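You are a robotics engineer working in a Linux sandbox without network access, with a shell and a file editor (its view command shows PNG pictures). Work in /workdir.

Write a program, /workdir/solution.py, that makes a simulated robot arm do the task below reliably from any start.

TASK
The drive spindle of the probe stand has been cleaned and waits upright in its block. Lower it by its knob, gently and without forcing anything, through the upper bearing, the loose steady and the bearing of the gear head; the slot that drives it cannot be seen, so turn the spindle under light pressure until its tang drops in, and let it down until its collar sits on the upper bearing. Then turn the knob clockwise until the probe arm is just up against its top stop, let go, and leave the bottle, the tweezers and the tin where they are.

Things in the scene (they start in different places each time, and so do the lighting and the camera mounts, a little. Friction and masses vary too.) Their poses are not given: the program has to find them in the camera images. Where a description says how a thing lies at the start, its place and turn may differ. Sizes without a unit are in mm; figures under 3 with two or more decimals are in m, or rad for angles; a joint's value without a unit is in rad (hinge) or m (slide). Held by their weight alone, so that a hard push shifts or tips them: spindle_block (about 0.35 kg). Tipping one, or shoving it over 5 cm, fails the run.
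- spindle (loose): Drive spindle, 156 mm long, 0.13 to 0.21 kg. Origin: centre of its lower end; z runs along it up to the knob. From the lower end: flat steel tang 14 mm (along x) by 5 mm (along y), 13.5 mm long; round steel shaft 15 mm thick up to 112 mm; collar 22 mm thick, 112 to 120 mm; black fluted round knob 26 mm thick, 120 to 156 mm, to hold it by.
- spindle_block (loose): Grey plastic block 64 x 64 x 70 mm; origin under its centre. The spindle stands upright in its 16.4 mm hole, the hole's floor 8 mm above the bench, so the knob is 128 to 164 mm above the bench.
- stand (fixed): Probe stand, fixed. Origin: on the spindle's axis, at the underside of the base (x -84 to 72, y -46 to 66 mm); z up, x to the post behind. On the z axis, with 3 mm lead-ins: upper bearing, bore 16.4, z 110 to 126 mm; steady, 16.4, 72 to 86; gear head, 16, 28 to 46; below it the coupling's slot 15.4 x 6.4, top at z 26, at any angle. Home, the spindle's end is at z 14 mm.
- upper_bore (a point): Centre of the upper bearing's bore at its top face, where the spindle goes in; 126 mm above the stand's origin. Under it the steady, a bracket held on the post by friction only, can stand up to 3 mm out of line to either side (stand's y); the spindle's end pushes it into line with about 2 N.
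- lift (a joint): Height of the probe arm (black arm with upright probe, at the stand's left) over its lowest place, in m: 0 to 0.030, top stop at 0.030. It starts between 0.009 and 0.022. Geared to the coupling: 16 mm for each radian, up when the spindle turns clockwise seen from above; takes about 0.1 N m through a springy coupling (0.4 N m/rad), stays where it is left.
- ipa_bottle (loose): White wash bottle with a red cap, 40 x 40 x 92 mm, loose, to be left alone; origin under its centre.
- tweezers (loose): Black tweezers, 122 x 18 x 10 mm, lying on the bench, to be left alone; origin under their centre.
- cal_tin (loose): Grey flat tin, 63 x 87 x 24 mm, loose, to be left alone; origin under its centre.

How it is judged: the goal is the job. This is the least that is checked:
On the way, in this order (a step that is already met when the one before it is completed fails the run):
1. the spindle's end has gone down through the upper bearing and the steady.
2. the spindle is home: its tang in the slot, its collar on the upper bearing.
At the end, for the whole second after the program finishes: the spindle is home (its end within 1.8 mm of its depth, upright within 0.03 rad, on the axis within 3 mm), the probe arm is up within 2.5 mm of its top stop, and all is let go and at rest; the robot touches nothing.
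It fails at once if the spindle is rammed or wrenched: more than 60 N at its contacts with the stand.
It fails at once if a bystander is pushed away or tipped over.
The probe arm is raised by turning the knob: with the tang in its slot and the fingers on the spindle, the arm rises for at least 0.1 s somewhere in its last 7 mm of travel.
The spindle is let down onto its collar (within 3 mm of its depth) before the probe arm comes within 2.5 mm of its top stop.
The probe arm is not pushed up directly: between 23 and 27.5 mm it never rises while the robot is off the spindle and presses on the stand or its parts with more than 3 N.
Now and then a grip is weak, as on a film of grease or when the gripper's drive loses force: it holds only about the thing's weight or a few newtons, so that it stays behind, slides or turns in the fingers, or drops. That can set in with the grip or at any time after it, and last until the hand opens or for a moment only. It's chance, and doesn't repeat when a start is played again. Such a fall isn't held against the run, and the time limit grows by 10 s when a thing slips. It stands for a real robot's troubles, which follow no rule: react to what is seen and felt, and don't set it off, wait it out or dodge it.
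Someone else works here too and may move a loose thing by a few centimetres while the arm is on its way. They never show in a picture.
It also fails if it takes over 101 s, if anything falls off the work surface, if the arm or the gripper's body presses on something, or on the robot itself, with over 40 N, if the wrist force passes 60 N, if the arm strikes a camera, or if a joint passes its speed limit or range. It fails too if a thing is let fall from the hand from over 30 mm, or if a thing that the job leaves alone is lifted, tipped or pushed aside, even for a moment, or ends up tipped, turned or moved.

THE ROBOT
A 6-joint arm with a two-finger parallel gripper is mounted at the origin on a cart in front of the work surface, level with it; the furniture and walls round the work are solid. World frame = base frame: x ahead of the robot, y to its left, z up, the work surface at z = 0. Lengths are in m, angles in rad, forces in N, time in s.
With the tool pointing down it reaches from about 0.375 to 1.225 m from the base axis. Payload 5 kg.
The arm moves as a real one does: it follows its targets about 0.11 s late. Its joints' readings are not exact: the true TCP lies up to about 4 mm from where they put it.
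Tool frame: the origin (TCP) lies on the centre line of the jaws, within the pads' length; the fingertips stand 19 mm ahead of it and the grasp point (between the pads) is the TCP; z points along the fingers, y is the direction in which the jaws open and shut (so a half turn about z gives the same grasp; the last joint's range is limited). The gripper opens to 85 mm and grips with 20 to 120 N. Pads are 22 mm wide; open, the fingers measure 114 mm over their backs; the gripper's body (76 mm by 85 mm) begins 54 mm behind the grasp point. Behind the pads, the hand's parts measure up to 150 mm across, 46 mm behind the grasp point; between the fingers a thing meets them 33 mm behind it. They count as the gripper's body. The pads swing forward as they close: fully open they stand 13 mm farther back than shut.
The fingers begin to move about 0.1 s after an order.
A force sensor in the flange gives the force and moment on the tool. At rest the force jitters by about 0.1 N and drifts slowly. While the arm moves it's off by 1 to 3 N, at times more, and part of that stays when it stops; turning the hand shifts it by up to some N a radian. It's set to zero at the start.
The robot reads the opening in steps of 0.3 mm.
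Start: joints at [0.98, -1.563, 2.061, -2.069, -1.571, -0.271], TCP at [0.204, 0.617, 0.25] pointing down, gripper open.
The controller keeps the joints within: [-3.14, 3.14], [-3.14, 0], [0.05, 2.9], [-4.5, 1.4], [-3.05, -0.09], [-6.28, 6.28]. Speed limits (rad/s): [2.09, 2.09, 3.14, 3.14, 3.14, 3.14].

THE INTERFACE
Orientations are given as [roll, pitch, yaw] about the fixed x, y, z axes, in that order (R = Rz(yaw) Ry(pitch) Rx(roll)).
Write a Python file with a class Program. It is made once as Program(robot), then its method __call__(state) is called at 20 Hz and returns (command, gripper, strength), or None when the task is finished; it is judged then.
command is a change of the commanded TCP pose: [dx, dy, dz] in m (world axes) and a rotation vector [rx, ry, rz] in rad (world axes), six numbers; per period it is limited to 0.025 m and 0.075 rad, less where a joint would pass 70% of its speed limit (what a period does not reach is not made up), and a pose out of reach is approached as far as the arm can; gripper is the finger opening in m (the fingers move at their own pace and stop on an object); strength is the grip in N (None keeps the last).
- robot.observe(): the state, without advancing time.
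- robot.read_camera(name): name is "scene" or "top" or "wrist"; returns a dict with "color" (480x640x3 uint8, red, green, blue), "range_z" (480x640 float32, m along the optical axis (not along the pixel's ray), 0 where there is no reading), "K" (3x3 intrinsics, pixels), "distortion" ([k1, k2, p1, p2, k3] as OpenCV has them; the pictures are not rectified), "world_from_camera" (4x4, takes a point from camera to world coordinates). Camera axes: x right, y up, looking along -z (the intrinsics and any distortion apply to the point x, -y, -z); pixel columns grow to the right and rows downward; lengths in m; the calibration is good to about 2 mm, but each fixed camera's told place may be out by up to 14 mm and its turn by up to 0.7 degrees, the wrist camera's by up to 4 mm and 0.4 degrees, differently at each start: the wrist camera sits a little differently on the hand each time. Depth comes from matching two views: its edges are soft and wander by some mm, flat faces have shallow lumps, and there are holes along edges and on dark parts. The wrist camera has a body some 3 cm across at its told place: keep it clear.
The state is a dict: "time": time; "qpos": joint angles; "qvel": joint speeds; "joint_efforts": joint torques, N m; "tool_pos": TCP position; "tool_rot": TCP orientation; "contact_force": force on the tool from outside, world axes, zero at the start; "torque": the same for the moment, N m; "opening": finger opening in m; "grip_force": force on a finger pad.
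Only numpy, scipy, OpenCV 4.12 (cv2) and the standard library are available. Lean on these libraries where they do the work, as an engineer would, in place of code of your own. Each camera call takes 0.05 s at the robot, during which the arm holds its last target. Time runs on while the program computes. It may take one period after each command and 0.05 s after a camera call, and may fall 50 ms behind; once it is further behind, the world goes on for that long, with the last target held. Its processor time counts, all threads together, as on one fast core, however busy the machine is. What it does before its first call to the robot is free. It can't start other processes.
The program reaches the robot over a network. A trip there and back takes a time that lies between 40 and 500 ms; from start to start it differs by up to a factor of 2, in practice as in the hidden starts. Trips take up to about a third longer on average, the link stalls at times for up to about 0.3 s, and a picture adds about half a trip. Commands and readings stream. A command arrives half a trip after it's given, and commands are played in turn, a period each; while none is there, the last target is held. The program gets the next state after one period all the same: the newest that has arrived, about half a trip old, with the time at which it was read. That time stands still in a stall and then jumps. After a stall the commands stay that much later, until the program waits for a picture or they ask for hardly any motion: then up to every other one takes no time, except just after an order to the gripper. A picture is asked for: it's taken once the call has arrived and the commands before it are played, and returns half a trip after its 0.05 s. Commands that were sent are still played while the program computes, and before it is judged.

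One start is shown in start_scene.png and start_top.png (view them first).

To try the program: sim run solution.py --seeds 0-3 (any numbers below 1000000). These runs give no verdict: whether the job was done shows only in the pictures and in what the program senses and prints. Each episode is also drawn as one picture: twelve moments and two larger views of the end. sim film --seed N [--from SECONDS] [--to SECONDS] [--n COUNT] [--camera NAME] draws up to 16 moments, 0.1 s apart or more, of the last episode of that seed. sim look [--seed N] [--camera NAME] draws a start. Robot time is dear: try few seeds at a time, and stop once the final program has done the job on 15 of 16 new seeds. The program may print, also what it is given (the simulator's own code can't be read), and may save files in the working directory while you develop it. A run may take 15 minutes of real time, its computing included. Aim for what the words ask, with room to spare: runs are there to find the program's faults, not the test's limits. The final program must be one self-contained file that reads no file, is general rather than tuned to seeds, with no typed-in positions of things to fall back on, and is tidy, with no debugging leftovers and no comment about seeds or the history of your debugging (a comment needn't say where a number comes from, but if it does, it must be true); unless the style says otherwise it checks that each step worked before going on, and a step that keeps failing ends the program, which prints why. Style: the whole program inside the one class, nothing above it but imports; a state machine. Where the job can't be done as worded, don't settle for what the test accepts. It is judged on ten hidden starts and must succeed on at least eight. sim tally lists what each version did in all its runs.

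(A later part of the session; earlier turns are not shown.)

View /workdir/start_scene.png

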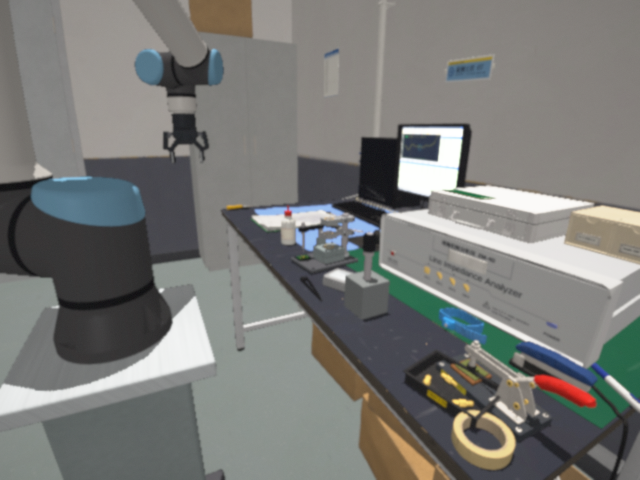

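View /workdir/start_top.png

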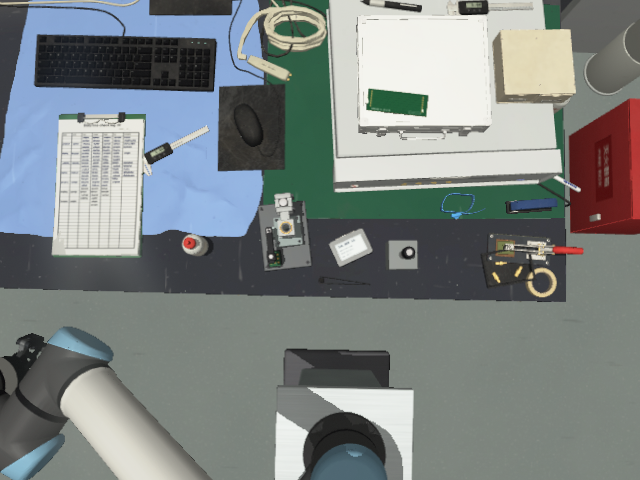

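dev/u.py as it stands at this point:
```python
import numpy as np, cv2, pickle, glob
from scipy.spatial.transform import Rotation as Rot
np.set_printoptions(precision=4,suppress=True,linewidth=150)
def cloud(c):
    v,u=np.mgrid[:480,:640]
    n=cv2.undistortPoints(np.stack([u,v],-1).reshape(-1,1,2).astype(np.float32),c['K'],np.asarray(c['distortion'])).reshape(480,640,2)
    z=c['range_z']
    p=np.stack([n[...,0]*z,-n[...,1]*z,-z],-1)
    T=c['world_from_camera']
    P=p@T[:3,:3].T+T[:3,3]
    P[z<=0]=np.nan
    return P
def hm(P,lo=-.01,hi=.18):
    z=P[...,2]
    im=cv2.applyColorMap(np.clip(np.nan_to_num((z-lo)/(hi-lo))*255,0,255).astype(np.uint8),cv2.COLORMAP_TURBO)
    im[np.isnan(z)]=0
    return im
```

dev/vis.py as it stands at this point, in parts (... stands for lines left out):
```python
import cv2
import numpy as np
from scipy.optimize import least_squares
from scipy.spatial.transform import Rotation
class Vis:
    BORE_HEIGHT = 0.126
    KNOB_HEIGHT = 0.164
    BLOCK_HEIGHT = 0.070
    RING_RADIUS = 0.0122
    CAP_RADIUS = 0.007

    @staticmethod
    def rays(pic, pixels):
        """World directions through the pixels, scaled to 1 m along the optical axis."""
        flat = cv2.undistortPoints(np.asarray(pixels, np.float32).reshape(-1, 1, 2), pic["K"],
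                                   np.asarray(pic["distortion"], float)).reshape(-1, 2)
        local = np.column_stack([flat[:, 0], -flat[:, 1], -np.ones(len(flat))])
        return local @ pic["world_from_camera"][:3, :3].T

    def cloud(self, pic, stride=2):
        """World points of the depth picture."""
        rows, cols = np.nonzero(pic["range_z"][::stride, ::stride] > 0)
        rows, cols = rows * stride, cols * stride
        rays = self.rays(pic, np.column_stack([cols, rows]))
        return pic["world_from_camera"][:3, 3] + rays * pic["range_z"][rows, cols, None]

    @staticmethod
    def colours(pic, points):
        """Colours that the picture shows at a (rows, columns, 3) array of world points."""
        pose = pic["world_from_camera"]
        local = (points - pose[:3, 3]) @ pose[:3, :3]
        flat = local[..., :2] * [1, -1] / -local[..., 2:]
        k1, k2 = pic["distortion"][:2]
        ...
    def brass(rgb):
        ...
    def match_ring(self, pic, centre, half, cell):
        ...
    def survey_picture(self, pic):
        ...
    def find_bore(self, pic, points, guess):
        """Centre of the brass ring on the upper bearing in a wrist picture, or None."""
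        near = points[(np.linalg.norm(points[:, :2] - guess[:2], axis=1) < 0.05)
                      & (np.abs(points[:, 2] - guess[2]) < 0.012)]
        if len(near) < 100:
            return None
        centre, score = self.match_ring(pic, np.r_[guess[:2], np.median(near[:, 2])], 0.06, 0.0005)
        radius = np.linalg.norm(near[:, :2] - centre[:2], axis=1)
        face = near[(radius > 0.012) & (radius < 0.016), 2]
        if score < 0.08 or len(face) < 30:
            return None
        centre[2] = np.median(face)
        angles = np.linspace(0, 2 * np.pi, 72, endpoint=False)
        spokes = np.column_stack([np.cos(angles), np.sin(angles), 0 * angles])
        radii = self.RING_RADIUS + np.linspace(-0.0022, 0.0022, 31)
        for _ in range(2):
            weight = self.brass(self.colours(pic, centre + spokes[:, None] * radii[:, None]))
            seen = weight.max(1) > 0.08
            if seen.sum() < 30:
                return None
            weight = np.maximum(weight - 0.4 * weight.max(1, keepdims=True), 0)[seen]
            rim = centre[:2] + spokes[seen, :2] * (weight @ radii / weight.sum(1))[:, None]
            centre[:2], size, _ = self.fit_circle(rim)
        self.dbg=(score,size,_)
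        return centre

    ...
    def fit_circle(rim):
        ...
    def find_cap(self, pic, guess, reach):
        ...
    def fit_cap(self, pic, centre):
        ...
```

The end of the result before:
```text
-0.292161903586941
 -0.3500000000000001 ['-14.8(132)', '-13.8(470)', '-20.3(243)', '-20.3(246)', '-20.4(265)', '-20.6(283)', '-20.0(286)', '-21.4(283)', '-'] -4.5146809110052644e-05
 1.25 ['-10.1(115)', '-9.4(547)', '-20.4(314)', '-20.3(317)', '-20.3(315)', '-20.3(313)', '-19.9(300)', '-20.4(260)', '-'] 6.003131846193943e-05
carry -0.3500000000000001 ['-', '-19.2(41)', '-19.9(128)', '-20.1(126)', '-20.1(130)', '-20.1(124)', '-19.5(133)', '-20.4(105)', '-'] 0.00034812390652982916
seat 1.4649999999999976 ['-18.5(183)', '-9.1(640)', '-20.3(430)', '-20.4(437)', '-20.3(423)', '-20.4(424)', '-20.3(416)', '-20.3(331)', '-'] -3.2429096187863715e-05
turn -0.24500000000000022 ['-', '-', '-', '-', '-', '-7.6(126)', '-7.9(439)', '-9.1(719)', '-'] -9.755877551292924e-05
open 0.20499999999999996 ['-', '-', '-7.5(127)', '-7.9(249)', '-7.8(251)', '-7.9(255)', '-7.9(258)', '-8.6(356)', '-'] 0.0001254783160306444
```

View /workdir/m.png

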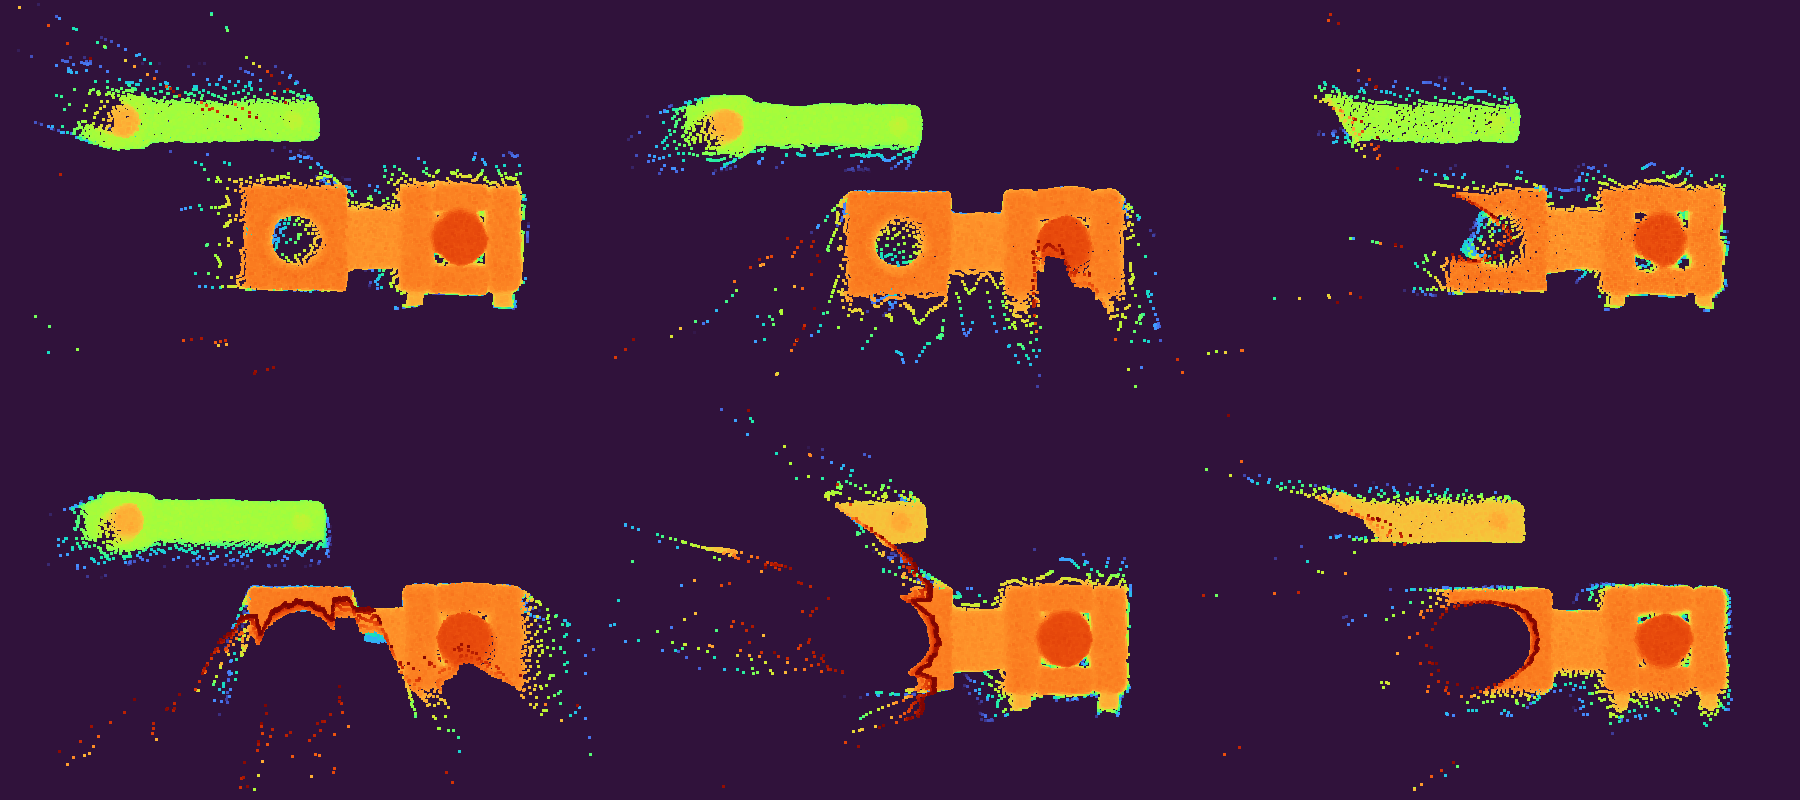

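```bash
cd /workdir; cat > dev/head.py <<'E'
import cv2
import numpy as np
from scipy.optimize import least_squares
from scipy.spatial.transform import Rotation


class Program:
    """Puts the drive spindle into the probe stand and winds the probe arm up to its stop.

    A state machine: each state is a generator method that yields one motion command per
    period and returns the name of the next state.

        survey > sight_stand > sight_knob > grip > lift > carry > insert > search > seat
        > wind > release > done

    A slip leads through let_go and grip back to the step that was under way.
    "Depth" is how far the spindle's end is below the top face of the upper bearing.
    """

    PERIOD = 0.05
    MAX_RETRIES = 4

    # Sizes of the parts, m.
    SPINDLE_LENGTH = 0.156
    KNOB_HEIGHT = 0.164           # knob's top over the bench, standing in the block
    BLOCK_HEIGHT = 0.070
    BORE_HEIGHT = 0.126
    CAP_RADIUS = 0.007            # pale cap on the knob's top
    RING_RADIUS = 0.0122          # brass ring round the upper bore
    STEADY_DEPTH = 0.060          # the round shaft has entered the steady
    SLOT_DEPTH = 0.100
    HOME_DEPTH = 0.112
    ARM_TOP_AT_STOP = -0.008      # probe arm's top face over the upper bearing's
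    LIFT_PER_RADIAN = 0.016

    # Handling.
    GRIP_FORCE = 30.0
    GRIP_DEPTH = 0.016            # TCP below the knob's top
    LOWEST_TCP = 0.024            # over the upper bearing: keeps the fingertips off it
    OPEN_IN_STAND = 0.046
    OPEN_WIDE = 0.075
    LEAD = 0.003                  # most that the target may run ahead of the arm near contact
    TURN_LEAD = 0.14
    PRESSURE = 5.0                # N on the coupling while feeling for the slot
    JAM_FORCE = 9.0
    JAM_TORQUE = 0.35

    def __init__(self, robot):
        self.robot = robot
        self.state = robot.observe()
        self.fresh = True
        self.target = np.array(self.state["tool_pos"], float)
        self.attitude = Rotation.from_euler("xyz", self.state["tool_rot"])
        self.yaw = float(self.state["tool_rot"][2])
        self.opening = self.OPEN_WIDE
        self.camera_error = np.zeros(3)   # of the wrist camera's told place, in the hand's level axes
        self.bore = None                  # centre of the upper bore's top
        self.stand_yaw = None
        self.work_yaw = None              # hand's yaw for picking and inserting
        self.cap = None                   # centre of the knob's top, as last seen
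        self.hold = None                  # the same from the TCP, in the hand's level axes
        self.tare = 0.0
        self.retries = {}
        self.machine = self.run("survey")

    def __call__(self, state):
        self.fresh = state["time"] > self.state["time"]
        self.state = state
        command = next(self.machine, None)
        return None if command is None else (command, self.opening, self.GRIP_FORCE)

    def run(self, name):
        while name not in ("done", "failed"):
            self.report(name)
            name = yield from getattr(self, name)()
        self.report(name)

    def report(self, text):
        print(f"{self.state['time']:5.1f} s  {text}")

    def retry(self, problem, name):
        """The state to go on with after a problem: name, or failed if the problem keeps coming."""
        self.retries[problem] = self.retries.get(problem, 0) + 1
        if self.retries[problem] > self.MAX_RETRIES:
            self.report(f"giving up: {problem}")
            return "failed"
        self.report(f"trying again: {problem}")
        return name

    # ---------------------------------------------------------------- states

    def survey(self):
        """Find the stand and the spindle roughly, from above."""
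        yield from self.pause(self.PERIOD)
        self.bore, self.cap = self.survey_picture(self.robot.read_camera("top"))
        if self.bore is None or self.cap is None:
            return self.retry("the top camera does not show both stand and spindle", "survey")
        self.work_yaw = np.arctan2(self.bore[1], self.bore[0]) + 0.3
        return "sight_stand"

    def sight_stand(self):
        """See the bore with the hand at two yaws; the difference gives the camera's mounting error."""
        self.camera_error = np.zeros(3)
        first_yaw = self.work_yaw + np.pi / 2
        yield from self.move(self.bore + self.up(0.10), first_yaw)
        seen = []
        for yaw in (first_yaw, self.work_yaw):
            yield from self.move(self.bore + self.up(0.06), yaw)
            pic = yield from self.picture()
            points = self.cloud(pic)
            centre = self.find_bore(pic, points, self.bore)
            if centre is None:
                return self.retry("the upper bore is not seen", "sight_stand")
            self.bore = centre
            seen.append(centre)
        self.stand_yaw = self.find_post(points)
        spread = (self.axes(first_yaw) - self.axes(self.work_yaw))[:2, :2]
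        error = np.r_[np.linalg.solve(spread, (seen[0] - seen[1])[:2]), 0]
        if self.stand_yaw is None or np.linalg.norm(error) > 0.012:
            return self.retry("the views of the stand do not agree", "sight_stand")
        self.camera_error = error
        self.bore = seen[1] - self.axes() @ error
        yield from self.move(self.bore + self.up(0.10))
        return "sight_knob"

    def sight_knob(self):
        """Come down over the knob in steps, looking at each: it may have been moved."""
        for height in (0.08, 0.045):
            yield from self.move(self.cap + self.up(height), self.work_yaw)
            if not (yield from self.look(self.cap, 0.09)):
                yield from self.move(self.target + self.up(0.08))
                if not (yield from self.look(self.cap, 0.15)):
                    return self.retry("the knob is not seen", "sight_knob")
        if np.linalg.norm((self.cap - self.target)[:2]) > 0.004:
            return self.retry("the knob has moved", "sight_knob")
        return "grip"

    def grip(self):
        """Centre the open fingers on the knob and close them."""
        for _ in range(2):
            yield from self.move(self.cap - self.up(self.GRIP_DEPTH), speed=0.1)
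            seen = yield from self.look(self.cap, 0.06)
            off = np.linalg.norm(self.hold - self.up(self.GRIP_DEPTH)) if seen else np.inf
            if not 0.001 < off < 0.008:
                break
        if off > 0.002:
            return self.retry("the knob is not between the fingers", "back_off")
        self.opening = 0.0
        for _ in range(40):
            yield from self.pause(self.PERIOD)
            if self.state["opening"] < 0.028:
                break
        if not (yield from self.look_in_hand()):
            return self.retry("the fingers did not close on the knob", "back_off")
        return "resume" if self.in_stand() else "lift"

    def lift(self):
        """Draw the spindle out of the block, checking early that it comes along."""
        start, hold = self.cap.copy(), self.hold
        yield from self.move(self.target + self.up(0.02), speed=0.1)
        if not (yield from self.look_in_hand()):
            return self.retry("the spindle stayed in the block", "back_off")
        if abs(self.hold[2] - hold[2]) > 0.0015:
            yield from self.move(self.target + self.up(min(start[2] + 0.001 - self.cap[2], 0)), speed=0.05)
            return self.retry("the spindle slides in the fingers", "let_go")
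        top = np.r_[self.target[:2], self.over_bore(-0.03)[2]]
        if not (yield from self.move(top, speed=0.2, check=self.holding)):
            return self.retry("the spindle fell", "back_off")
        return "carry"

    def carry(self):
        """Bring the spindle's end over the bore."""
        kept = yield from self.move(self.over_bore(-0.03), speed=0.3, check=self.holding)
        if not (kept and (yield from self.look_in_hand())):
            return self.retry("the spindle fell", "back_off")
        yield from self.move(self.over_bore(-0.004), speed=0.08)
        yield from self.take_tare()
        return "insert"

    def insert(self):
        """Lower the spindle through the bearings in stages, to just above the coupling."""
        for goal in (0.020, self.STEADY_DEPTH, self.SLOT_DEPTH - 0.012, self.SLOT_DEPTH - 0.0015):
            if goal < self.depth():
                continue
            hold = self.hold
            free = yield from self.lower(goal, 0.016, self.JAM_FORCE)
            if not (yield from self.look_in_hand()):
                return self.retry("the spindle slid out of the fingers", "let_go")
            slid = abs(self.hold[2] - hold[2]) > 0.0015
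            if self.depth() > self.SLOT_DEPTH - 0.013 and abs(self.hold[2] - self.GRIP_DEPTH) > 0.003:
                return self.retry("the spindle has slid in the fingers", "let_go")
            if not free and not slid and self.depth() < self.SLOT_DEPTH - 0.002:
                yield from self.move(self.over_bore(self.depth() - 0.006), speed=0.03)
                yield from self.take_tare()
                return self.retry("the spindle catches on the way down", "insert")
            if slid:
                return self.retry("the spindle moves in the fingers", "insert")
        return "search"

    def search(self):
        """Turn under light pressure until the tang drops in.

        The turn is anticlockwise, so that it cannot wind the probe arm up before the spindle is home.
        """
        yield from self.take_tare()
        start_yaw, start_torque, hold = self.yaw, self.state["torque"][2], self.hold
        depth, dropped = self.depth(), self.SLOT_DEPTH + 0.0025
        for _ in range(int(20 / self.PERIOD)):
            if (depth > dropped or not self.holding() or self.yaw - start_yaw > np.pi + 0.5
                    or abs(self.state["torque"][2] - start_torque) > self.JAM_TORQUE):
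                break
            yaw, load = self.yaw, self.load()
            if self.fresh:
                depth += 0.0002 * np.clip(self.PRESSURE - load, -10, self.PRESSURE) * self.PERIOD
                if load > 0.5 * self.PRESSURE and self.yaw_lead() < self.TURN_LEAD:
                    yaw += 0.36 * self.PERIOD
            yield self.step(self.over_bore(depth, yaw), yaw)
        if not (yield from self.look_in_hand()) or abs(self.hold[2] - hold[2]) > 0.001:
            return self.retry("the spindle slips while feeling for the slot", "let_go")
        if depth <= dropped:
            return self.retry("the tang does not find the slot", "let_go")
        return "seat"

    def seat(self):
        """Let the spindle down until its collar sits on the upper bearing."""
        if (yield from self.lower(self.HOME_DEPTH - 0.0015, 0.008, self.JAM_FORCE)):
            yield from self.lower(self.HOME_DEPTH + 0.002, 0.0015, 3.0)
        if not (yield from self.look_in_hand()) or not self.is_home():
            return self.retry("the collar does not reach the bearing", "let_go")
        self.report(f"home, depth {self.seen_depth() * 1000:.1f} mm")
        return "wind"

    def wind(self):
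        """Turn clockwise by what the probe arm is seen to lack, until it is lightly against its stop."""
        gap = self.find_gap(self.view)
        if gap is None or not self.arm_stays_in_view(gap):
            return self.retry("the hand would hide the probe arm", "let_go")
        start_torque, taut, idle = self.state["torque"][2], False, 0.0
        while idle < 0.7:
            angle = max(gap, 0) / self.LIFT_PER_RADIAN + 0.1
            yield from self.turn(-angle, lambda: self.state["torque"][2] - start_torque < self.JAM_TORQUE)
            if not (yield from self.look_in_hand()) or not self.is_home():
                break
            before, gap = gap, self.find_gap(self.view)
            if gap is None:
                break
            self.report(f"probe arm {gap * 1000:.1f} mm under its stop, "
                        f"torque {self.state['torque'][2] - start_torque:.2f} N m")
            rose = before - gap > 0.0006
            if gap < 0.0008 and (taut or not rose):
                return "release"
            taut, idle = rose, idle + angle - (before - gap) / self.LIFT_PER_RADIAN
        return self.retry("the probe arm does not follow the knob", "let_go")

    def release(self):
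        """Unwind the springy coupling, let go, move clear and check the result."""
        yield from self.turn(0.38, self.holding)
        yield from self.open_hand(self.OPEN_IN_STAND)
        yield from self.move(self.target + self.up(0.05), speed=0.1)
        seen = yield from self.look(self.cap, 0.03)
        gap = self.find_gap(self.view)
        if not seen or gap is None or gap > 0.001 or not self.is_home():
            return self.retry("the final check fails", "let_go")
        self.report(f"depth {self.seen_depth() * 1000:.1f} mm, probe arm {gap * 1000:.1f} mm under its stop")
        return "done"

    def let_go(self):
        """Open the hand on a spindle that is supported, and turn the hand for a new grip."""
        yield from self.open_hand(self.OPEN_IN_STAND)
        if not (yield from self.look(self.cap, 0.13)):
            return "back_off"
        if self.in_stand():
            yaw = self.stand_yaw + 2.5 if self.is_home() else self.work_yaw
            yield from self.move(np.r_[self.cap[:2], max(self.target[2], self.cap[2] - self.GRIP_DEPTH)], yaw)
        return "grip"

    def back_off(self):
        """Open the hand and rise, to look for the spindle afresh."""
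        yield from self.open_hand(self.OPEN_WIDE)
        yield from self.move(np.r_[self.target[:2], max(self.target[2], self.KNOB_HEIGHT + 0.1)], speed=0.2)
        self.cap = np.r_[self.target[:2], self.KNOB_HEIGHT]
        return "sight_knob"

    def resume(self):
        """Go on from wherever in the stand the spindle has been gripped again."""
        if self.is_home():
            return "wind"
        yield from self.move(self.over_bore(self.depth() - 0.0015), speed=0.03)
        yield from self.take_tare()
        return "seat" if self.depth() > self.SLOT_DEPTH + 0.001 else "insert"

    # ---------------------------------------------------------------- motion

    @staticmethod
    def up(height):
        return np.array([0.0, 0.0, height])

    def axes(self, yaw=None):
        """The hand's level axes: the world's, turned by the hand's yaw."""
        return Rotation.from_euler("z", self.yaw if yaw is None else yaw).as_matrix()

    def step(self, position, yaw):
        """The command that takes the target to this position and yaw, pointing down."""
        attitude = Rotation.from_euler("xyz", [np.pi, 0, yaw])
        command = np.r_[position - self.target, (attitude * self.attitude.inv()).as_rotvec()]
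        self.target, self.attitude, self.yaw = position, attitude, yaw
        return command

    def pause(self, seconds):
        for _ in range(round(seconds / self.PERIOD)):
            yield np.zeros(6)

    def move(self, position, yaw=None, speed=0.42, check=lambda: True):
        """Smooth straight move at this peak speed; False if it was cut short because check failed."""
        start, start_yaw = self.target, self.yaw
        way, turn = position - start, 0.0 if yaw is None else yaw - start_yaw
        length = np.linalg.norm(way)
        seconds = np.pi / 2 * max(length / speed, abs(turn) / 1.35, np.sqrt(2 * length))
        count = int(seconds / self.PERIOD) + 2
        for share in 0.5 - 0.5 * np.cos(np.pi * np.arange(1, count + 1) / count):
            if not check():
                return False
            yield self.step(start + share * way, start_yaw + share * turn)
        return True

    def lower(self, depth, speed, limit):
        """Lower the spindle along the stand's axis; False if stopped by a load over limit or a lost grip."""
        goal = self.over_bore(depth)
        goal[2] = max(goal[2], self.bore[2] + self.LOWEST_TCP)
        for _ in range(int(15 / self.PERIOD)):
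            actual = self.state["tool_pos"][2]
            if self.load() > limit or not self.holding():
                yield self.step(np.r_[self.target[:2], max(actual, self.target[2])], self.yaw)
                return False
            if self.target[2] <= goal[2] and actual < goal[2] + 0.001:
                return True
            height = max(self.target[2] - speed * self.PERIOD, min(actual - self.LEAD, self.target[2]), goal[2])
            sideways = np.clip(goal[:2] - self.target[:2], -0.0002, 0.0002)
            yield self.step(np.r_[self.target[:2] + sideways, height], self.yaw)
        return False

    def turn(self, angle, check):
        """Turn the spindle about the stand's axis for as long as check holds."""
        start, height = self.yaw, self.target[2]
        count = int(abs(angle) / (0.45 * self.PERIOD)) + 1
        for yaw in np.linspace(start, start + angle, count + 1)[1:]:
            if not check():
                return
            yield self.step(np.r_[self.over_bore(0, yaw)[:2], height], yaw)

    def open_hand(self, opening):
        self.opening = opening
        for _ in range(40):
            yield from self.pause(self.PERIOD)
            if self.state["opening"] > opening - 0.003:
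                break

    def over_bore(self, depth, yaw=None):
        """TCP position that puts the held spindle on the stand's axis at this depth."""
        return self.bore + self.up(self.SPINDLE_LENGTH - depth) - self.axes(yaw) @ self.hold

    # ---------------------------------------------------------------- sensing

    def depth(self):
        """Depth that the present target asks for."""
        return self.over_bore(0)[2] - self.target[2]

    def seen_depth(self):
        return self.bore[2] + self.SPINDLE_LENGTH - self.cap[2]

    def in_stand(self):
        return np.linalg.norm((self.cap - self.bore)[:2]) < 0.015

    def is_home(self):
        return self.in_stand() and abs(self.seen_depth() - self.HOME_DEPTH) < 0.0012

    def arm_stays_in_view(self, gap):
        """Whether the wrist camera is on the probe arm's side of the stand all through the winding."""
        side = (self.yaw - self.stand_yaw) % (2 * np.pi)
        return gap / self.LIFT_PER_RADIAN + 0.6 < side < 3.0 or abs(side - 2.5) < 0.01

    def holding(self):
        return 0.0225 < self.state["opening"] < 0.029

    def load(self):
        return self.state["contact_force"][2] - self.tare

    def yaw_lead(self):
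        return (self.yaw - self.state["tool_rot"][2] + np.pi) % (2 * np.pi) - np.pi

    def take_tare(self):
        yield from self.pause(0.25)
        readings = []
        for _ in range(5):
            yield from self.pause(self.PERIOD)
            readings.append(self.state["contact_force"][2])
        self.tare = np.median(readings)

    def picture(self):
        """A wrist picture with the arm at rest, its pose corrected for the camera's mounting error."""
        yield from self.pause(0.25)
        self.view = dict(self.robot.read_camera("wrist"))
        self.view["world_from_camera"] = pose = np.array(self.view["world_from_camera"])
        pose[:3, 3] -= self.axes() @ self.camera_error
        yield from self.pause(self.PERIOD)
        return self.view

    def look(self, guess, reach):
        """Update cap and hold from a new picture; False if the knob is not within reach of guess."""
        cap = self.find_cap((yield from self.picture()), guess, reach)
        if cap is None:
            return False
        self.cap, self.hold = cap, self.axes().T @ (cap - self.state["tool_pos"])
        return True

    def look_in_hand(self):
        """True if the spindle is seen and felt between the fingers."""
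        return (yield from self.look(self.target, 0.045)) and self.holding()

    # ---------------------------------------------------------------- vision

E
cat > dev/tail.py <<'E'

    def find_post(self, points):
        """The stand's yaw, from the post that stands a little proud of the upper bearing; or None."""
        local = points - self.bore
        post = local[(np.abs(local[:, 2] - 0.0055) < 0.002) & (np.abs(np.hypot(*local[:, :2].T) - 0.054) < 0.012)]
        if len(post) < 30:
            return None
        x, y = np.median(post[:, :2], axis=0)
        return np.arctan2(y, x)

    def find_gap(self, pic):
        """How far the probe arm is under its top stop, or None if its flat top is hidden."""
        x, y, z = ((self.cloud(pic) - self.bore) @ self.axes(self.stand_yaw)).T
        gaps = self.ARM_TOP_AT_STOP - z[(-0.045 < x) & (x < -0.006) & (np.abs(y - 0.038) < 0.004)]
        gaps = gaps[(-0.003 < gaps) & (gaps < 0.033)]
        if len(gaps) == 0:
            return None
        gap = np.median(gaps)
        return gap if np.sum(np.abs(gaps - gap) < 0.0008) > max(20, 0.5 * len(gaps)) else None
E
cd dev; python3 - <<'E'
v=open('vis.py').read()
v=v[v.index('    @staticmethod\n    def rays'):]
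v=''.join(l for l in v.splitlines(True) if 'self.dbg' not in l).replace("centre[:2], size, _ = self.fit_circle(rim)","centre[:2] = self.fit_circle(rim)[0]")
h=open('head.py').read().replace("        self.tare = 0.0\n","        self.view = None                  # the latest wrist picture\n        self.tare = 0.0\n")
open('../solution.py','w').write(h+v+open('tail.py').read())
E
cat > wrap.py <<'E'

import pickle, time, traceback
Base=Program
class Program(Base):
    def __init__(s,robot):
        s.log=[];s.pics=[];s.tag='';s.id='%d'%(abs(hash(robot.observe()['qvel'].tobytes()))%100000)
        Base.__init__(s,robot)
    def report(s,t):
        s.tag=t[:10];Base.report(s,t)
    def picture(s):
        p=yield from Base.picture(s)
        s.pics.append((s.tag,p,s.state,s.target,s.yaw));return p
    def inject(s,st,out): return out
    def __call__(s,st):
        s.log.append((st,s.target,s.yaw,s.tag,s.tare))
        try: out=s.inject(st,Base.__call__(s,st))
        except Exception: print(traceback.format_exc());out=None
        if out is None:
            print('log',s.id,'cam',s.camera_error,'bore',s.bore,s.stand_yaw)
            pickle.dump((s.pics,s.log,s.bore,s.stand_yaw),open('/workdir/dev/L%s.pkl'%s.id,'wb'))
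        return out
E
cat > show.py <<'E'
from u import *
import sys
pics,log,*_=pickle.load(open('L%s.pkl'%sys.argv[1],'rb'))
a,b,n=float(sys.argv[2]),float(sys.argv[3]),int(sys.argv[4])
for i,(st,p,y,t,tare) in enumerate(log):
  if a<=st['time']<=b and i%n==0: print(t,'%.2f y%.2f %.2f z%.2f'%(st['time'],y,st['tool_rot'][2],p[2]*1e3),np.round((st['tool_pos']-p)*1e3,1),np.round(st['contact_force']-[0,0,tare],1),np.round(st['torque'],2),'%.1f %.1f'%(st['opening']*1e3,st['grip_force']))
im=[cv2.putText(c['color'][...,::-1].copy(),'%s %.1f'%(t,st['time']),(5,25),0,.8,(0,0,255),2) for t,c,st,*_ in pics if a<=st['time']<=b][:12]
if im:
  im+=[0*im[0]]*(-len(im)%3)
  cv2.imwrite('../m.png',cv2.resize(np.vstack([np.hstack(im[i:i+3]) for i in range(0,len(im),3)]),None,fx=.75,fy=.75,interpolation=cv2.INTER_AREA))
E
cat ../solution.py wrap.py > t.py; cd ..; sim run dev/t.py --seeds 3-6
```

```text
seed 3: ran (48.96 s)
  peaks (forces smoothed over 0.04 s; joint_speed as a share of its limit): {'wrist_N': 3.36, 'joint_speed': 0.48}
  printed:
      0.0 s  survey
      0.0 s  sight_stand
      6.3 s  sight_knob
      9.3 s  grip
     12.0 s  lift
     14.0 s  carry
     17.5 s  insert
     29.2 s  search
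     38.4 s  seat
     41.1 s  home, depth 111.7 mm
     41.1 s  wind
     43.7 s  probe arm 2.8 mm under its stop, torque 0.07 N m
     44.9 s  probe arm -0.3 mm under its stop, torque 0.09 N m
     44.9 s  release
     47.5 s  depth 111.5 mm, probe arm -0.3 mm under its stop
     47.5 s  done
    log 61111 cam [0.00094932 0.00117244 0.        ] bore [0.48964651 0.16594169 0.13115541] 0.05665227880293809
seed 4: ran (47.61 s, 0.05 s of it while the program computed)
  peaks (forces smoothed over 0.04 s; joint_speed as a share of its limit): {'wrist_N': 3.1, 'joint_speed': 0.44}
  printed:
      0.0 s  survey
      0.0 s  sight_stand
      6.5 s  sight_knob
      9.6 s  grip
     12.2 s  lift
     14.2 s  carry
     18.0 s  insert
     28.9 s  search
     37.0 s  seat
     40.2 s  home, depth 112.0 mm
     40.2 s  wind
     42.5 s  probe arm 2.4 mm under its stop, torque 0.08 N m
     43.7 s  probe arm -0.1 mm under its stop, torque 0.11 N m
     43.7 s  release
     46.2 s  depth 111.9 mm, probe arm -0.2 mm under its stop
     46.2 s  done
    log 72986 cam [0.00183045 0.00113544 0.        ] bore [0.57319041 0.16757213 0.12718994] -0.29208679546039623
seed 5: ran (52.05 s, 0.06 s of it while the program computed)
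  peaks (forces smoothed over 0.04 s; joint_speed as a share of its limit): {'wrist_N': 3.8, 'joint_speed': 0.52}
  printed:
      0.0 s  survey
      0.0 s  sight_stand
      6.2 s  sight_knob
      9.6 s  grip
     12.3 s  lift
     14.4 s  carry
     18.4 s  insert
     31.0 s  search
     41.2 s  seat
     44.6 s  home, depth 112.3 mm
     44.6 s  wind
     46.7 s  probe arm 2.9 mm under its stop, torque 0.21 N m
     48.0 s  probe arm 0.0 mm under its stop, torque 0.25 N m
     48.0 s  release
     50.6 s  depth 112.1 mm, probe arm -0.1 mm under its stop
     50.6 s  done
    log 26172 cam [0.00408871 0.00019088 0.        ] bore [0.52040725 0.27331943 0.12874229] -0.15523971235699782
seed 6: ran (50.18 s)
  peaks (forces smoothed over 0.04 s; joint_speed as a share of its limit): {'wrist_N': 5.07, 'joint_speed': 0.46}
  printed:
      0.0 s  survey
      0.0 s  sight_stand
      6.5 s  sight_knob
      9.3 s  grip
     11.9 s  lift
     14.0 s  carry
     17.3 s  insert
     29.7 s  search
     35.6 s  seat
     38.4 s  home, depth 111.6 mm
     38.4 s  wind
     38.4 s  trying again: the hand would hide the probe arm
     38.4 s  let_go
     41.2 s  grip
     42.8 s  resume
     42.8 s  wind
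     44.9 s  probe arm 2.7 mm under its stop, torque 0.06 N m
     46.0 s  probe arm -0.1 mm under its stop, torque 0.11 N m
     46.0 s  release
     48.8 s  depth 111.9 mm, probe arm 0.1 mm under its stop
     48.8 s  done
    log 34201 cam [5.48090421e-04 7.09989756e-05 0.00000000e+00] bore [0.4901145  0.13428218 0.13244225] -0.08904092990603704
seed 3 drawn, picture: /workdir/pics/film_7_3.png
seed 4 drawn, picture: /workdir/pics/film_7_4.png
seed 5 drawn, picture: /workdir/pics/film_7_5.png
seed 6 drawn, picture: /workdir/pics/film_7_6.png
4 run
```

```bash
cd /workdir/dev; python3 show.py 26172 29 51 5
```

View /workdir/pics/film_7_5.png

```text
insert 29.48 y0.78 0.78 z179.71 [-0.1 -0.   1.4] [ 1.9 -0.5 -0.3] [ 0.01 -0.1  -0.01] 25.3 30.5
insert 29.73 y0.78 0.78 z177.20 [-0.1 -0.   2.3] [ 1.5 -0.7 -0.1] [ 0.01 -0.08  0.  ] 25.3 30.5
insert 29.98 y0.78 0.78 z174.54 [-0.1 -0.   2.5] [ 2.1 -0.2  0.2] [ 0.01 -0.1   0.  ] 25.3 30.5
insert 30.23 y0.78 0.78 z171.72 [-0.1 -0.   2.6] [2.1 0.3 0.4] [ 0.02 -0.1  -0.02] 25.3 30.5
insert 30.48 y0.78 0.78 z170.78 [-0.1 -0.   0.9] [ 1.9  0.  -0.1] [-0.01 -0.12 -0.03] 25.3 30.5
insert 30.73 y0.78 0.78 z170.78 [-0.1 -0.  -0.2] [2.3 0.4 0.2] [-0.02 -0.11 -0.02] 25.3 30.5
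search 31.23 y0.78 0.78 z170.78 [-0.1 -0.  -0.2] [ 2.2 -0.1 -0.2] [-0.01 -0.1  -0.03] 25.3 30.5
search 31.48 y0.78 0.78 z170.78 [-0.1 -0.  -0.2] [2.2 0.3 0.3] [-0.02 -0.1  -0.02] 25.3 30.5
search 31.73 y0.78 0.78 z170.58 [-0.1 -0.   0. ] [ 2.3  0.2 -0.1] [-0.01 -0.1  -0.03] 25.3 30.5
search 31.98 y0.78 0.78 z170.33 [-0.1 -0.   0.1] [ 2.1 -0.1 -0.5] [-0.02 -0.1  -0.02] 25.3 30.5
search 32.22 y0.78 0.78 z170.08 [-0.1 -0.   0.1] [ 2.6 -0.1 -0.1] [-0.02 -0.1  -0.02] 25.3 30.5
search 32.49 y0.78 0.78 z169.83 [-0.1 -0.   0.1] [ 2.1 -0.1  0.1] [-0.03 -0.1  -0.02] 25.3 30.5
search 32.74 y0.78 0.78 z169.58 [-0.1 -0.   0.1] [ 2.2  0.1 -0. ] [-0.03 -0.09 -0.01] 25.3 30.5
search 32.98 y0.78 0.78 z169.34 [-0.1 -0.   0.1] [ 2.  -0.2  1.4] [ 0.02 -0.01 -0.02] 25.3 30.6
search 33.23 y0.81 0.78 z169.19 [0.  0.  0.2] [1.4 0.2 3.4] [ 0.06  0.14 -0.02] 25.3 30.9
search 33.48 y0.90 0.82 z169.15 [0.1 0.  0.2] [ 1.2 -0.6  4.5] [-0.07 -0.   -0.01] 25.3 31.0
search 33.73 y0.99 0.90 z169.11 [0.2 0.  0.2] [ 1.7 -0.3  4.6] [-0.09 -0.01 -0.  ] 25.3 31.0
search 33.94 y1.08 0.98 z169.10 [0.2 0.  0.2] [ 1.1 -0.6  5.1] [-0.07  0.   -0.  ] 25.3 31.0
search 34.22 y1.14 1.05 z169.09 [0.2 0.  0.2] [1.  0.  5.3] [-0.06 -0.   -0.  ] 25.3 31.0
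search 34.47 y1.23 1.11 z169.08 [0.2 0.  0.2] [ 0.2 -0.3  4.2] [-0.05 -0.    0.  ] 25.3 31.0
search 34.73 y1.32 1.20 z169.06 [0.2 0.1 0.3] [ 0.3 -0.   4.8] [-0.01  0.03 -0.01] 25.3 31.0
search 34.98 y1.41 1.30 z169.05 [0.2 0.1 0.3] [-0.2  0.1  5. ] [-0.    0.03 -0.01] 25.3 31.0
search 35.22 y1.50 1.38 z169.03 [0.2 0.1 0.3] [ 0.1 -0.6  4.1] [-0.02  0.03  0.01] 25.3 31.0
search 35.48 y1.59 1.48 z169.02 [0.2 0.1 0.3] [ 0.1 -0.8  5.3] [-0.02  0.08 -0.01] 25.3 31.0
search 35.73 y1.68 1.57 z169.03 [0.3 0.1 0.3] [-1.4 -0.1  5.9] [-0.02  0.09 -0.02] 25.3 31.0
search 35.97 y1.77 1.65 z169.04 [0.3 0.1 0.3] [-1.  -1.1  5.2] [-0.02  0.08 -0.02] 25.3 31.0
search 36.23 y1.86 1.75 z169.03 [0.2 0.1 0.3] [-1.1 -1.5  5. ] [-0.05  0.09 -0.02] 25.3 31.0
search 36.48 y1.95 1.84 z169.04 [0.2 0.1 0.3] [-1.2 -1.2  4.5] [-0.08  0.1  -0.02] 25.3 31.0
search 36.74 y2.04 1.93 z169.03 [0.2 0.1 0.3] [-2.8 -1.9  4.7] [-0.09  0.13 -0.04] 25.3 31.0
search 36.98 y2.13 2.02 z169.01 [0.2 0.1 0.3] [-2.1 -1.7  4.6] [-0.1   0.14 -0.05] 25.3 31.0
search 37.19 y2.22 2.09 z168.99 [0.2 0.1 0.3] [-2.6 -2.4  5. ] [-0.14  0.14 -0.05] 25.3 31.0
search 37.49 y2.25 2.18 z168.99 [0.2 0.1 0.3] [-2.4 -3.   4.5] [-0.16  0.15 -0.06] 25.3 31.0
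search 37.73 y2.34 2.23 z168.98 [0.2 0.1 0.3] [-2.5 -2.6  4.4] [-0.15  0.13 -0.06] 25.3 31.0
search 37.98 y2.43 2.30 z168.95 [0.2 0.1 0.3] [-1.7 -2.4  5.2] [-0.18  0.13 -0.08] 25.3 31.0
search 38.23 y2.52 2.39 z168.91 [0.2 0.1 0.3] [-2.9 -4.2  4.2] [-0.2   0.15 -0.1 ] 25.3 30.9
search 38.49 y2.61 2.49 z168.83 [0.1 0.  0.2] [-2.1 -4.5  2.6] [-0.23  0.11 -0.1 ] 25.3 30.9
search 38.73 y2.63 2.57 z168.65 [-0.1  0.   0.1] [-2.7 -4.4  0. ] [-0.12  0.05 -0.12] 25.3 30.5
search 38.98 y2.63 2.63 z168.40 [-0.1 -0.   0.1] [-2.7 -3.9 -0.6] [-0.13  0.12 -0.13] 25.3 30.5
search 39.23 y2.63 2.63 z168.15 [-0.1 -0.   0.1] [-2.6 -4.3 -0.2] [-0.15  0.11 -0.13] 25.3 30.5
search 39.48 y2.63 2.63 z167.90 [-0.1 -0.   0.1] [-2.7 -4.1 -0.3] [-0.14  0.12 -0.13] 25.3 30.5
search 39.73 y2.63 2.63 z167.65 [-0.1 -0.   0.1] [-2.5 -4.1  0.1] [-0.15  0.12 -0.13] 25.3 30.5
search 39.97 y2.63 2.63 z167.40 [-0.1 -0.   0.1] [-2.6 -4.2 -0. ] [-0.15  0.12 -0.13] 25.3 30.5
search 40.24 y2.63 2.63 z167.15 [-0.1 -0.   0.1] [-2.6 -4.3 -0. ] [-0.16  0.12 -0.14] 25.3 30.5
search 40.48 y2.63 2.63 z166.90 [-0.1 -0.   0.1] [-2.9 -4.2  0.1] [-0.16  0.12 -0.13] 25.3 30.5
search 40.74 y2.63 2.63 z166.76 [-0.1 -0.   0. ] [-2.7 -4.3 -0.1] [-0.16  0.11 -0.14] 25.3 30.5
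seat 41.27 y2.63 2.63 z166.36 [-0.1 -0.   0.3] [-2.6 -4.4  0.2] [-0.17  0.12 -0.14] 25.3 30.5
seat 41.52 y2.63 2.63 z164.36 [-0.1 -0.   1.7] [-2.5 -4.6 -0. ] [-0.23  0.15 -0.13] 25.3 30.5
seat 41.76 y2.63 2.63 z162.36 [-0.1 -0.   1.8] [-2.5 -4.2  0.2] [-0.21  0.14 -0.12] 25.3 30.5
seat 42.02 y2.63 2.63 z160.36 [-0.1 -0.   1.8] [-2.7 -4.2  0.1] [-0.2   0.14 -0.13] 25.3 30.5
seat 42.26 y2.63 2.63 z158.76 [-0.1 -0.   1.5] [-2.9 -4.3 -0.1] [-0.21  0.16 -0.13] 25.3 30.5
seat 42.51 y2.63 2.63 z158.54 [-0.1 -0.   0.1] [-3.1 -4.3 -0.3] [-0.21  0.15 -0.14] 25.3 30.5
seat 42.77 y2.63 2.63 z158.16 [-0.1 -0.   0.2] [-3.1 -4.5 -0.5] [-0.23  0.17 -0.14] 25.3 30.5
seat 43.01 y2.63 2.63 z157.79 [-0.1 -0.   0.2] [-2.9 -4.7 -0.5] [-0.22  0.17 -0.15] 25.3 30.5
seat 43.26 y2.63 2.63 z157.41 [-0.1 -0.   0.2] [-3.2 -4.3 -0. ] [-0.23  0.16 -0.14] 25.3 30.5
seat 43.51 y2.63 2.63 z157.04 [-0.1 -0.   0.3] [-3.2 -4.5  0.8] [-0.27  0.25 -0.14] 25.3 30.6
seat 43.74 y2.63 2.63 z156.66 [0.  0.  0.4] [-2.2 -4.8  1. ] [-0.22  0.04 -0.15] 25.3 30.6
seat 44.00 y2.63 2.63 z156.82 [ 0.1  0.  -0. ] [-3.1 -4.7  3.2] [-0.23  0.19 -0.14] 25.3 30.8
seat 44.26 y2.63 2.63 z156.82 [0.1 0.  0. ] [-2.1 -4.5  1.8] [-0.14 -0.05 -0.14] 25.3 30.8
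wind 44.78 y2.54 2.63 z156.82 [0.1 0.  0.1] [-1.7 -4.8  1.8] [-0.18 -0.07 -0.13] 25.3 30.8
wind 45.03 y2.43 2.54 z156.82 [0.1 0.  0.1] [-2.2 -3.7  1.2] [-0.22  0.03 -0.1 ] 25.3 30.7
wind 45.28 y2.32 2.44 z156.82 [0.1 0.  0.1] [-1.6 -3.9  1.1] [-0.21 -0.01 -0.04] 25.3 30.8
wind 45.54 y2.21 2.32 z156.82 [ 0.1 -0.   0.1] [-2.2 -2.8  1.8] [-0.25  0.01  0.02] 25.3 30.8
wind 45.78 y2.10 2.21 z156.82 [ 0.1 -0.   0.1] [-1.4 -3.3  1.8] [-0.26  0.02  0.05] 25.3 30.8
wind 46.02 y1.99 2.11 z156.82 [ 0.1 -0.   0.1] [-1.2 -2.4  2.4] [-0.26  0.05  0.05] 25.3 30.8
wind 46.28 y1.94 1.99 z156.82 [ 0.1 -0.   0.1] [-1.7 -2.4  2.2] [-0.24  0.07  0.06] 25.3 30.9
probe arm  46.80 y1.90 1.94 z156.82 [ 0.1 -0.1  0.1] [-1.4 -2.4  1.9] [-0.22  0.05  0.07] 25.3 30.9
probe arm  47.05 y1.79 1.89 z156.82 [ 0.1 -0.   0.1] [-1.8 -2.7  1.5] [-0.32  0.05  0.07] 25.3 30.9
probe arm  47.30 y1.68 1.79 z156.82 [ 0.1 -0.1  0.1] [-0.5 -1.2  2.1] [-0.31  0.07  0.08] 25.3 30.9
probe arm  47.54 y1.66 1.68 z156.82 [ 0.1 -0.   0.1] [-0.6 -1.1  2.7] [-0.3   0.04  0.1 ] 25.3 30.9
release 48.11 y1.72 1.66 z156.82 [0.1 0.  0.1] [-0.4 -1.4  2.5] [-0.31  0.05  0.11] 25.3 30.9
release 48.35 y1.84 1.73 z156.82 [0.1 0.  0.1] [-0.8 -1.7  2.3] [-0.14  0.    0.07] 25.3 30.9
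release 48.60 y1.95 1.83 z156.82 [0.1 0.  0.1] [-1.2 -1.   2.6] [-0.13 -0.01  0.02] 25.3 30.9
release 48.86 y2.04 1.95 z156.82 [0.1 0.  0.1] [-1.2 -2.3  2.5] [-0.1  -0.1  -0.03] 25.3 30.8
release 49.10 y2.04 2.03 z156.82 [0.1 0.  0. ] [-2.8 -1.7  1.6] [-0.13  0.17 -0.05] 31.0 0.0
release 49.36 y2.04 2.04 z160.57 [ 0.  -0.  -3.7] [-2.6 -1.9  1.4] [-0.14  0.16 -0.05] 46.0 0.0
release 49.60 y2.04 2.04 z179.52 [ -0.1  -0.  -18.7] [-1.9 -2.4  0.4] [-0.1   0.15 -0.05] 46.0 0.0
release 49.86 y2.04 2.04 z200.30 [  0.   -0.  -20.4] [-2.9 -1.7  0.6] [-0.12  0.15 -0.05] 46.0 0.0
release 50.11 y2.04 2.04 z206.82 [ 0.1  0.  -6.7] [-2.3 -1.7  1.4] [-0.11  0.14 -0.04] 46.0 0.0
release 50.62 y2.04 2.04 z206.82 [ 0. -0.  0.] [-2.1 -2.1  1.1] [-0.11  0.14 -0.05] 46.0 0.0
```

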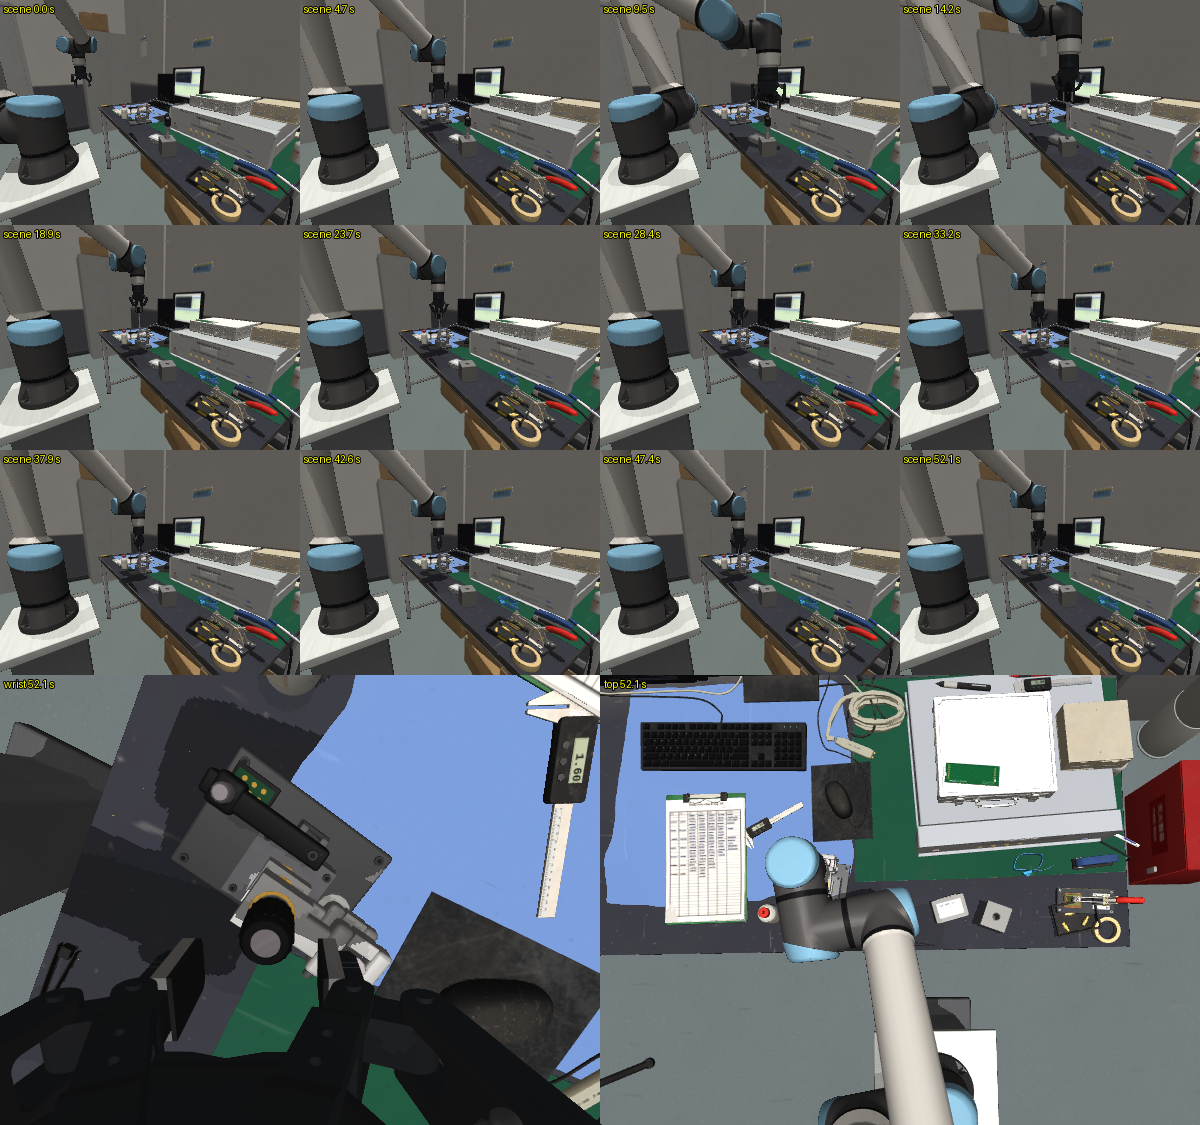

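```bash
cd /workdir; python3 - <<'E'
s=open('solution.py').read()
def r(a,b):
    global s
    assert s.count(a)==1,a
    s=s.replace(a,b)
r("JAM_TORQUE = 0.35","JAM_TORQUE = 0.3              # N m of sudden change")
r("        self.tare = 0.0\n","        self.tare = 0.0\n        self.torque_level = 0.0           # follows the torque reading's drift with the hand's yaw\n")
r("        self.state = state\n","        self.state = state\n        self.torque_level += self.PERIOD * (state[\"torque\"][2] - self.torque_level)\n")
r("""start_yaw, start_torque, hold = self.yaw, self.state["torque"][2], self.hold""","start_yaw, hold = self.yaw, self.hold")
r("""            if (depth > dropped or not self.holding() or self.yaw - start_yaw > np.pi + 0.5
                    or abs(self.state["torque"][2] - start_torque) > self.JAM_TORQUE):
""","""            if depth > dropped or not self.may_turn() or self.yaw - start_yaw > np.pi + 0.5:
""")
r("""start_torque, taut, idle = self.state["torque"][2], False, 0.0""","taut, idle = False, 0.0")
r("""self.turn(-angle, lambda: self.state["torque"][2] - start_torque < self.JAM_TORQUE)""","self.turn(-angle, self.may_turn)")
r("""under its stop, "
                        f"torque {self.state['torque'][2] - start_torque:.2f} N m")""","""under its stop")""")
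r("    def load(self):","""    def may_turn(self):
        return self.holding() and abs(self.state["torque"][2] - self.torque_level) < self.JAM_TORQUE

    def load(self):""")
open('solution.py','w').write(s)
E
cat solution.py dev/wrap.py > dev/t.py; sim run dev/t.py --seeds 7-14 | grep -vE "s  (survey|sight_stand|lift|carry|seat|release|resume)$|drawn"
```

```text
seed 7: ran (52.47 s)
  peaks (forces smoothed over 0.04 s; joint_speed as a share of its limit): {'wrist_N': 7.81, 'joint_speed': 0.53}
  printed:
      6.0 s  sight_knob
      9.8 s  grip
     19.4 s  insert
     31.6 s  search
     44.4 s  home, depth 112.0 mm
     44.4 s  wind
     47.2 s  probe arm 2.9 mm under its stop
     48.4 s  probe arm 0.0 mm under its stop
     51.0 s  depth 112.0 mm, probe arm 0.1 mm under its stop
     51.0 s  done
    log 50108 cam [0.00052773 0.00225553 0.        ] bore [0.54270075 0.31120795 0.13065016] -0.1850638272115863
seed 8: ran (50.96 s)
  peaks (forces smoothed over 0.04 s; joint_speed as a share of its limit): {'wrist_N': 4.57, 'joint_speed': 0.44}
  printed:
      6.6 s  sight_knob
      9.4 s  grip
     17.2 s  insert
     29.0 s  search
     38.9 s  home, depth 112.0 mm
     38.9 s  wind
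     38.9 s  trying again: the hand would hide the probe arm
     38.9 s  let_go
     41.2 s  grip
     42.7 s  wind
     45.9 s  probe arm 2.1 mm under its stop
     47.0 s  probe arm 0.0 mm under its stop
     49.6 s  depth 112.0 mm, probe arm 0.2 mm under its stop
     49.6 s  done
    log 47619 cam [-0.00010291  0.00240016  0.        ] bore [0.51600893 0.10802631 0.13046301] -0.12310398024998624
seed 9: ran (52.28 s)
  peaks (forces smoothed over 0.04 s; joint_speed as a share of its limit): {'wrist_N': 10.34, 'joint_speed': 0.43}
  printed:
      6.5 s  sight_knob
      9.3 s  grip
     17.4 s  insert
     25.2 s  trying again: the spindle catches on the way down
     25.2 s  insert
     31.2 s  search
     45.1 s  home, depth 111.9 mm
     45.1 s  wind
     47.3 s  probe arm 2.0 mm under its stop
     48.3 s  probe arm -0.2 mm under its stop
     50.9 s  depth 111.7 mm, probe arm -0.4 mm under its stop
     50.9 s  done
    log 17471 cam [ 0.0013501  -0.00056668  0.        ] bore [0.55829116 0.14941726 0.13098118] 0.19193695070105365
seed 10: ran (47.62 s, 0.05 s of it while the program computed)
  peaks (forces smoothed over 0.04 s; joint_speed as a share of its limit): {'wrist_N': 3.49, 'joint_speed': 0.45}
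  printed:
      6.5 s  sight_knob
      9.4 s  grip
     17.7 s  insert
     29.0 s  search
     40.1 s  home, depth 111.7 mm
     40.1 s  wind
     42.4 s  probe arm 3.2 mm under its stop
     43.7 s  probe arm -0.2 mm under its stop
     46.2 s  depth 111.6 mm, probe arm -0.3 mm under its stop
     46.2 s  done
    log 41634 cam [-0.00126144  0.00384938  0.        ] bore [0.52146985 0.12553743 0.12780926] -0.24525954552202575
seed 11: ran (52.67 s)
  peaks (forces smoothed over 0.04 s; joint_speed as a share of its limit): {'wrist_N': 5.5, 'joint_speed': 0.45}
  printed:
      6.6 s  sight_knob
      9.6 s  grip
     17.6 s  insert
     31.2 s  search
     44.1 s  home, depth 111.9 mm
     44.1 s  wind
     47.2 s  probe arm 2.9 mm under its stop
     48.4 s  probe arm 0.1 mm under its stop
     51.2 s  depth 112.0 mm, probe arm 0.1 mm under its stop
     51.2 s  done
    log 18376 cam [-2.51133118e-03 -9.86763557e-05  0.00000000e+00] bore [0.54547338 0.15691148 0.12764565] -0.3315382437275684
seed 12: ran (51.88 s)
  peaks (forces smoothed over 0.04 s; joint_speed as a share of its limit): {'wrist_N': 4.39, 'joint_speed': 0.54}
  printed:
      6.1 s  sight_knob
      9.3 s  grip
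     18.0 s  insert
     30.3 s  search
     43.5 s  home, depth 112.5 mm
     43.5 s  wind
     46.6 s  probe arm 3.0 mm under its stop
     47.8 s  probe arm -0.1 mm under its stop
     50.5 s  depth 112.1 mm, probe arm -0.2 mm under its stop
     50.5 s  done
    log 25422 cam [0.0025929  0.00145463 0.        ] bore [0.51884522 0.28866669 0.13323081] -0.219930011379712
seed 13: ran (52.08 s)
  peaks (forces smoothed over 0.04 s; joint_speed as a share of its limit): {'wrist_N': 14.08, 'joint_speed': 0.5}
  printed:
      6.2 s  sight_knob
      8.9 s  grip
     16.9 s  insert
     25.7 s  trying again: the spindle catches on the way down
     25.7 s  insert
     32.2 s  search
     44.0 s  home, depth 111.8 mm
     44.0 s  wind
     46.8 s  probe arm 3.2 mm under its stop
     48.0 s  probe arm -0.0 mm under its stop
     50.7 s  depth 111.9 mm, probe arm -0.1 mm under its stop
     50.7 s  done
    log 93063 cam [ 0.00122672 -0.00109     0.        ] bore [0.50146275 0.21864335 0.1315874 ] -0.15888706422842436
seed 14: ran (51.96 s, 0.07 s of it while the program computed)
  peaks (forces smoothed over 0.04 s; joint_speed as a share of its limit): {'wrist_N': 4.35, 'joint_speed': 0.42}
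  printed:
      6.7 s  sight_knob
      9.7 s  grip
     18.2 s  insert
     30.8 s  search
     44.1 s  home, depth 111.8 mm
     44.1 s  wind
     46.5 s  probe arm 3.9 mm under its stop
     47.9 s  probe arm -0.4 mm under its stop
     50.5 s  depth 111.8 mm, probe arm -0.4 mm under its stop
     50.5 s  done
    log 33409 cam [-0.00055111  0.00039812  0.        ] bore [0.57833912 0.13381846 0.13056862] 0.24975244495164217
8 run
```

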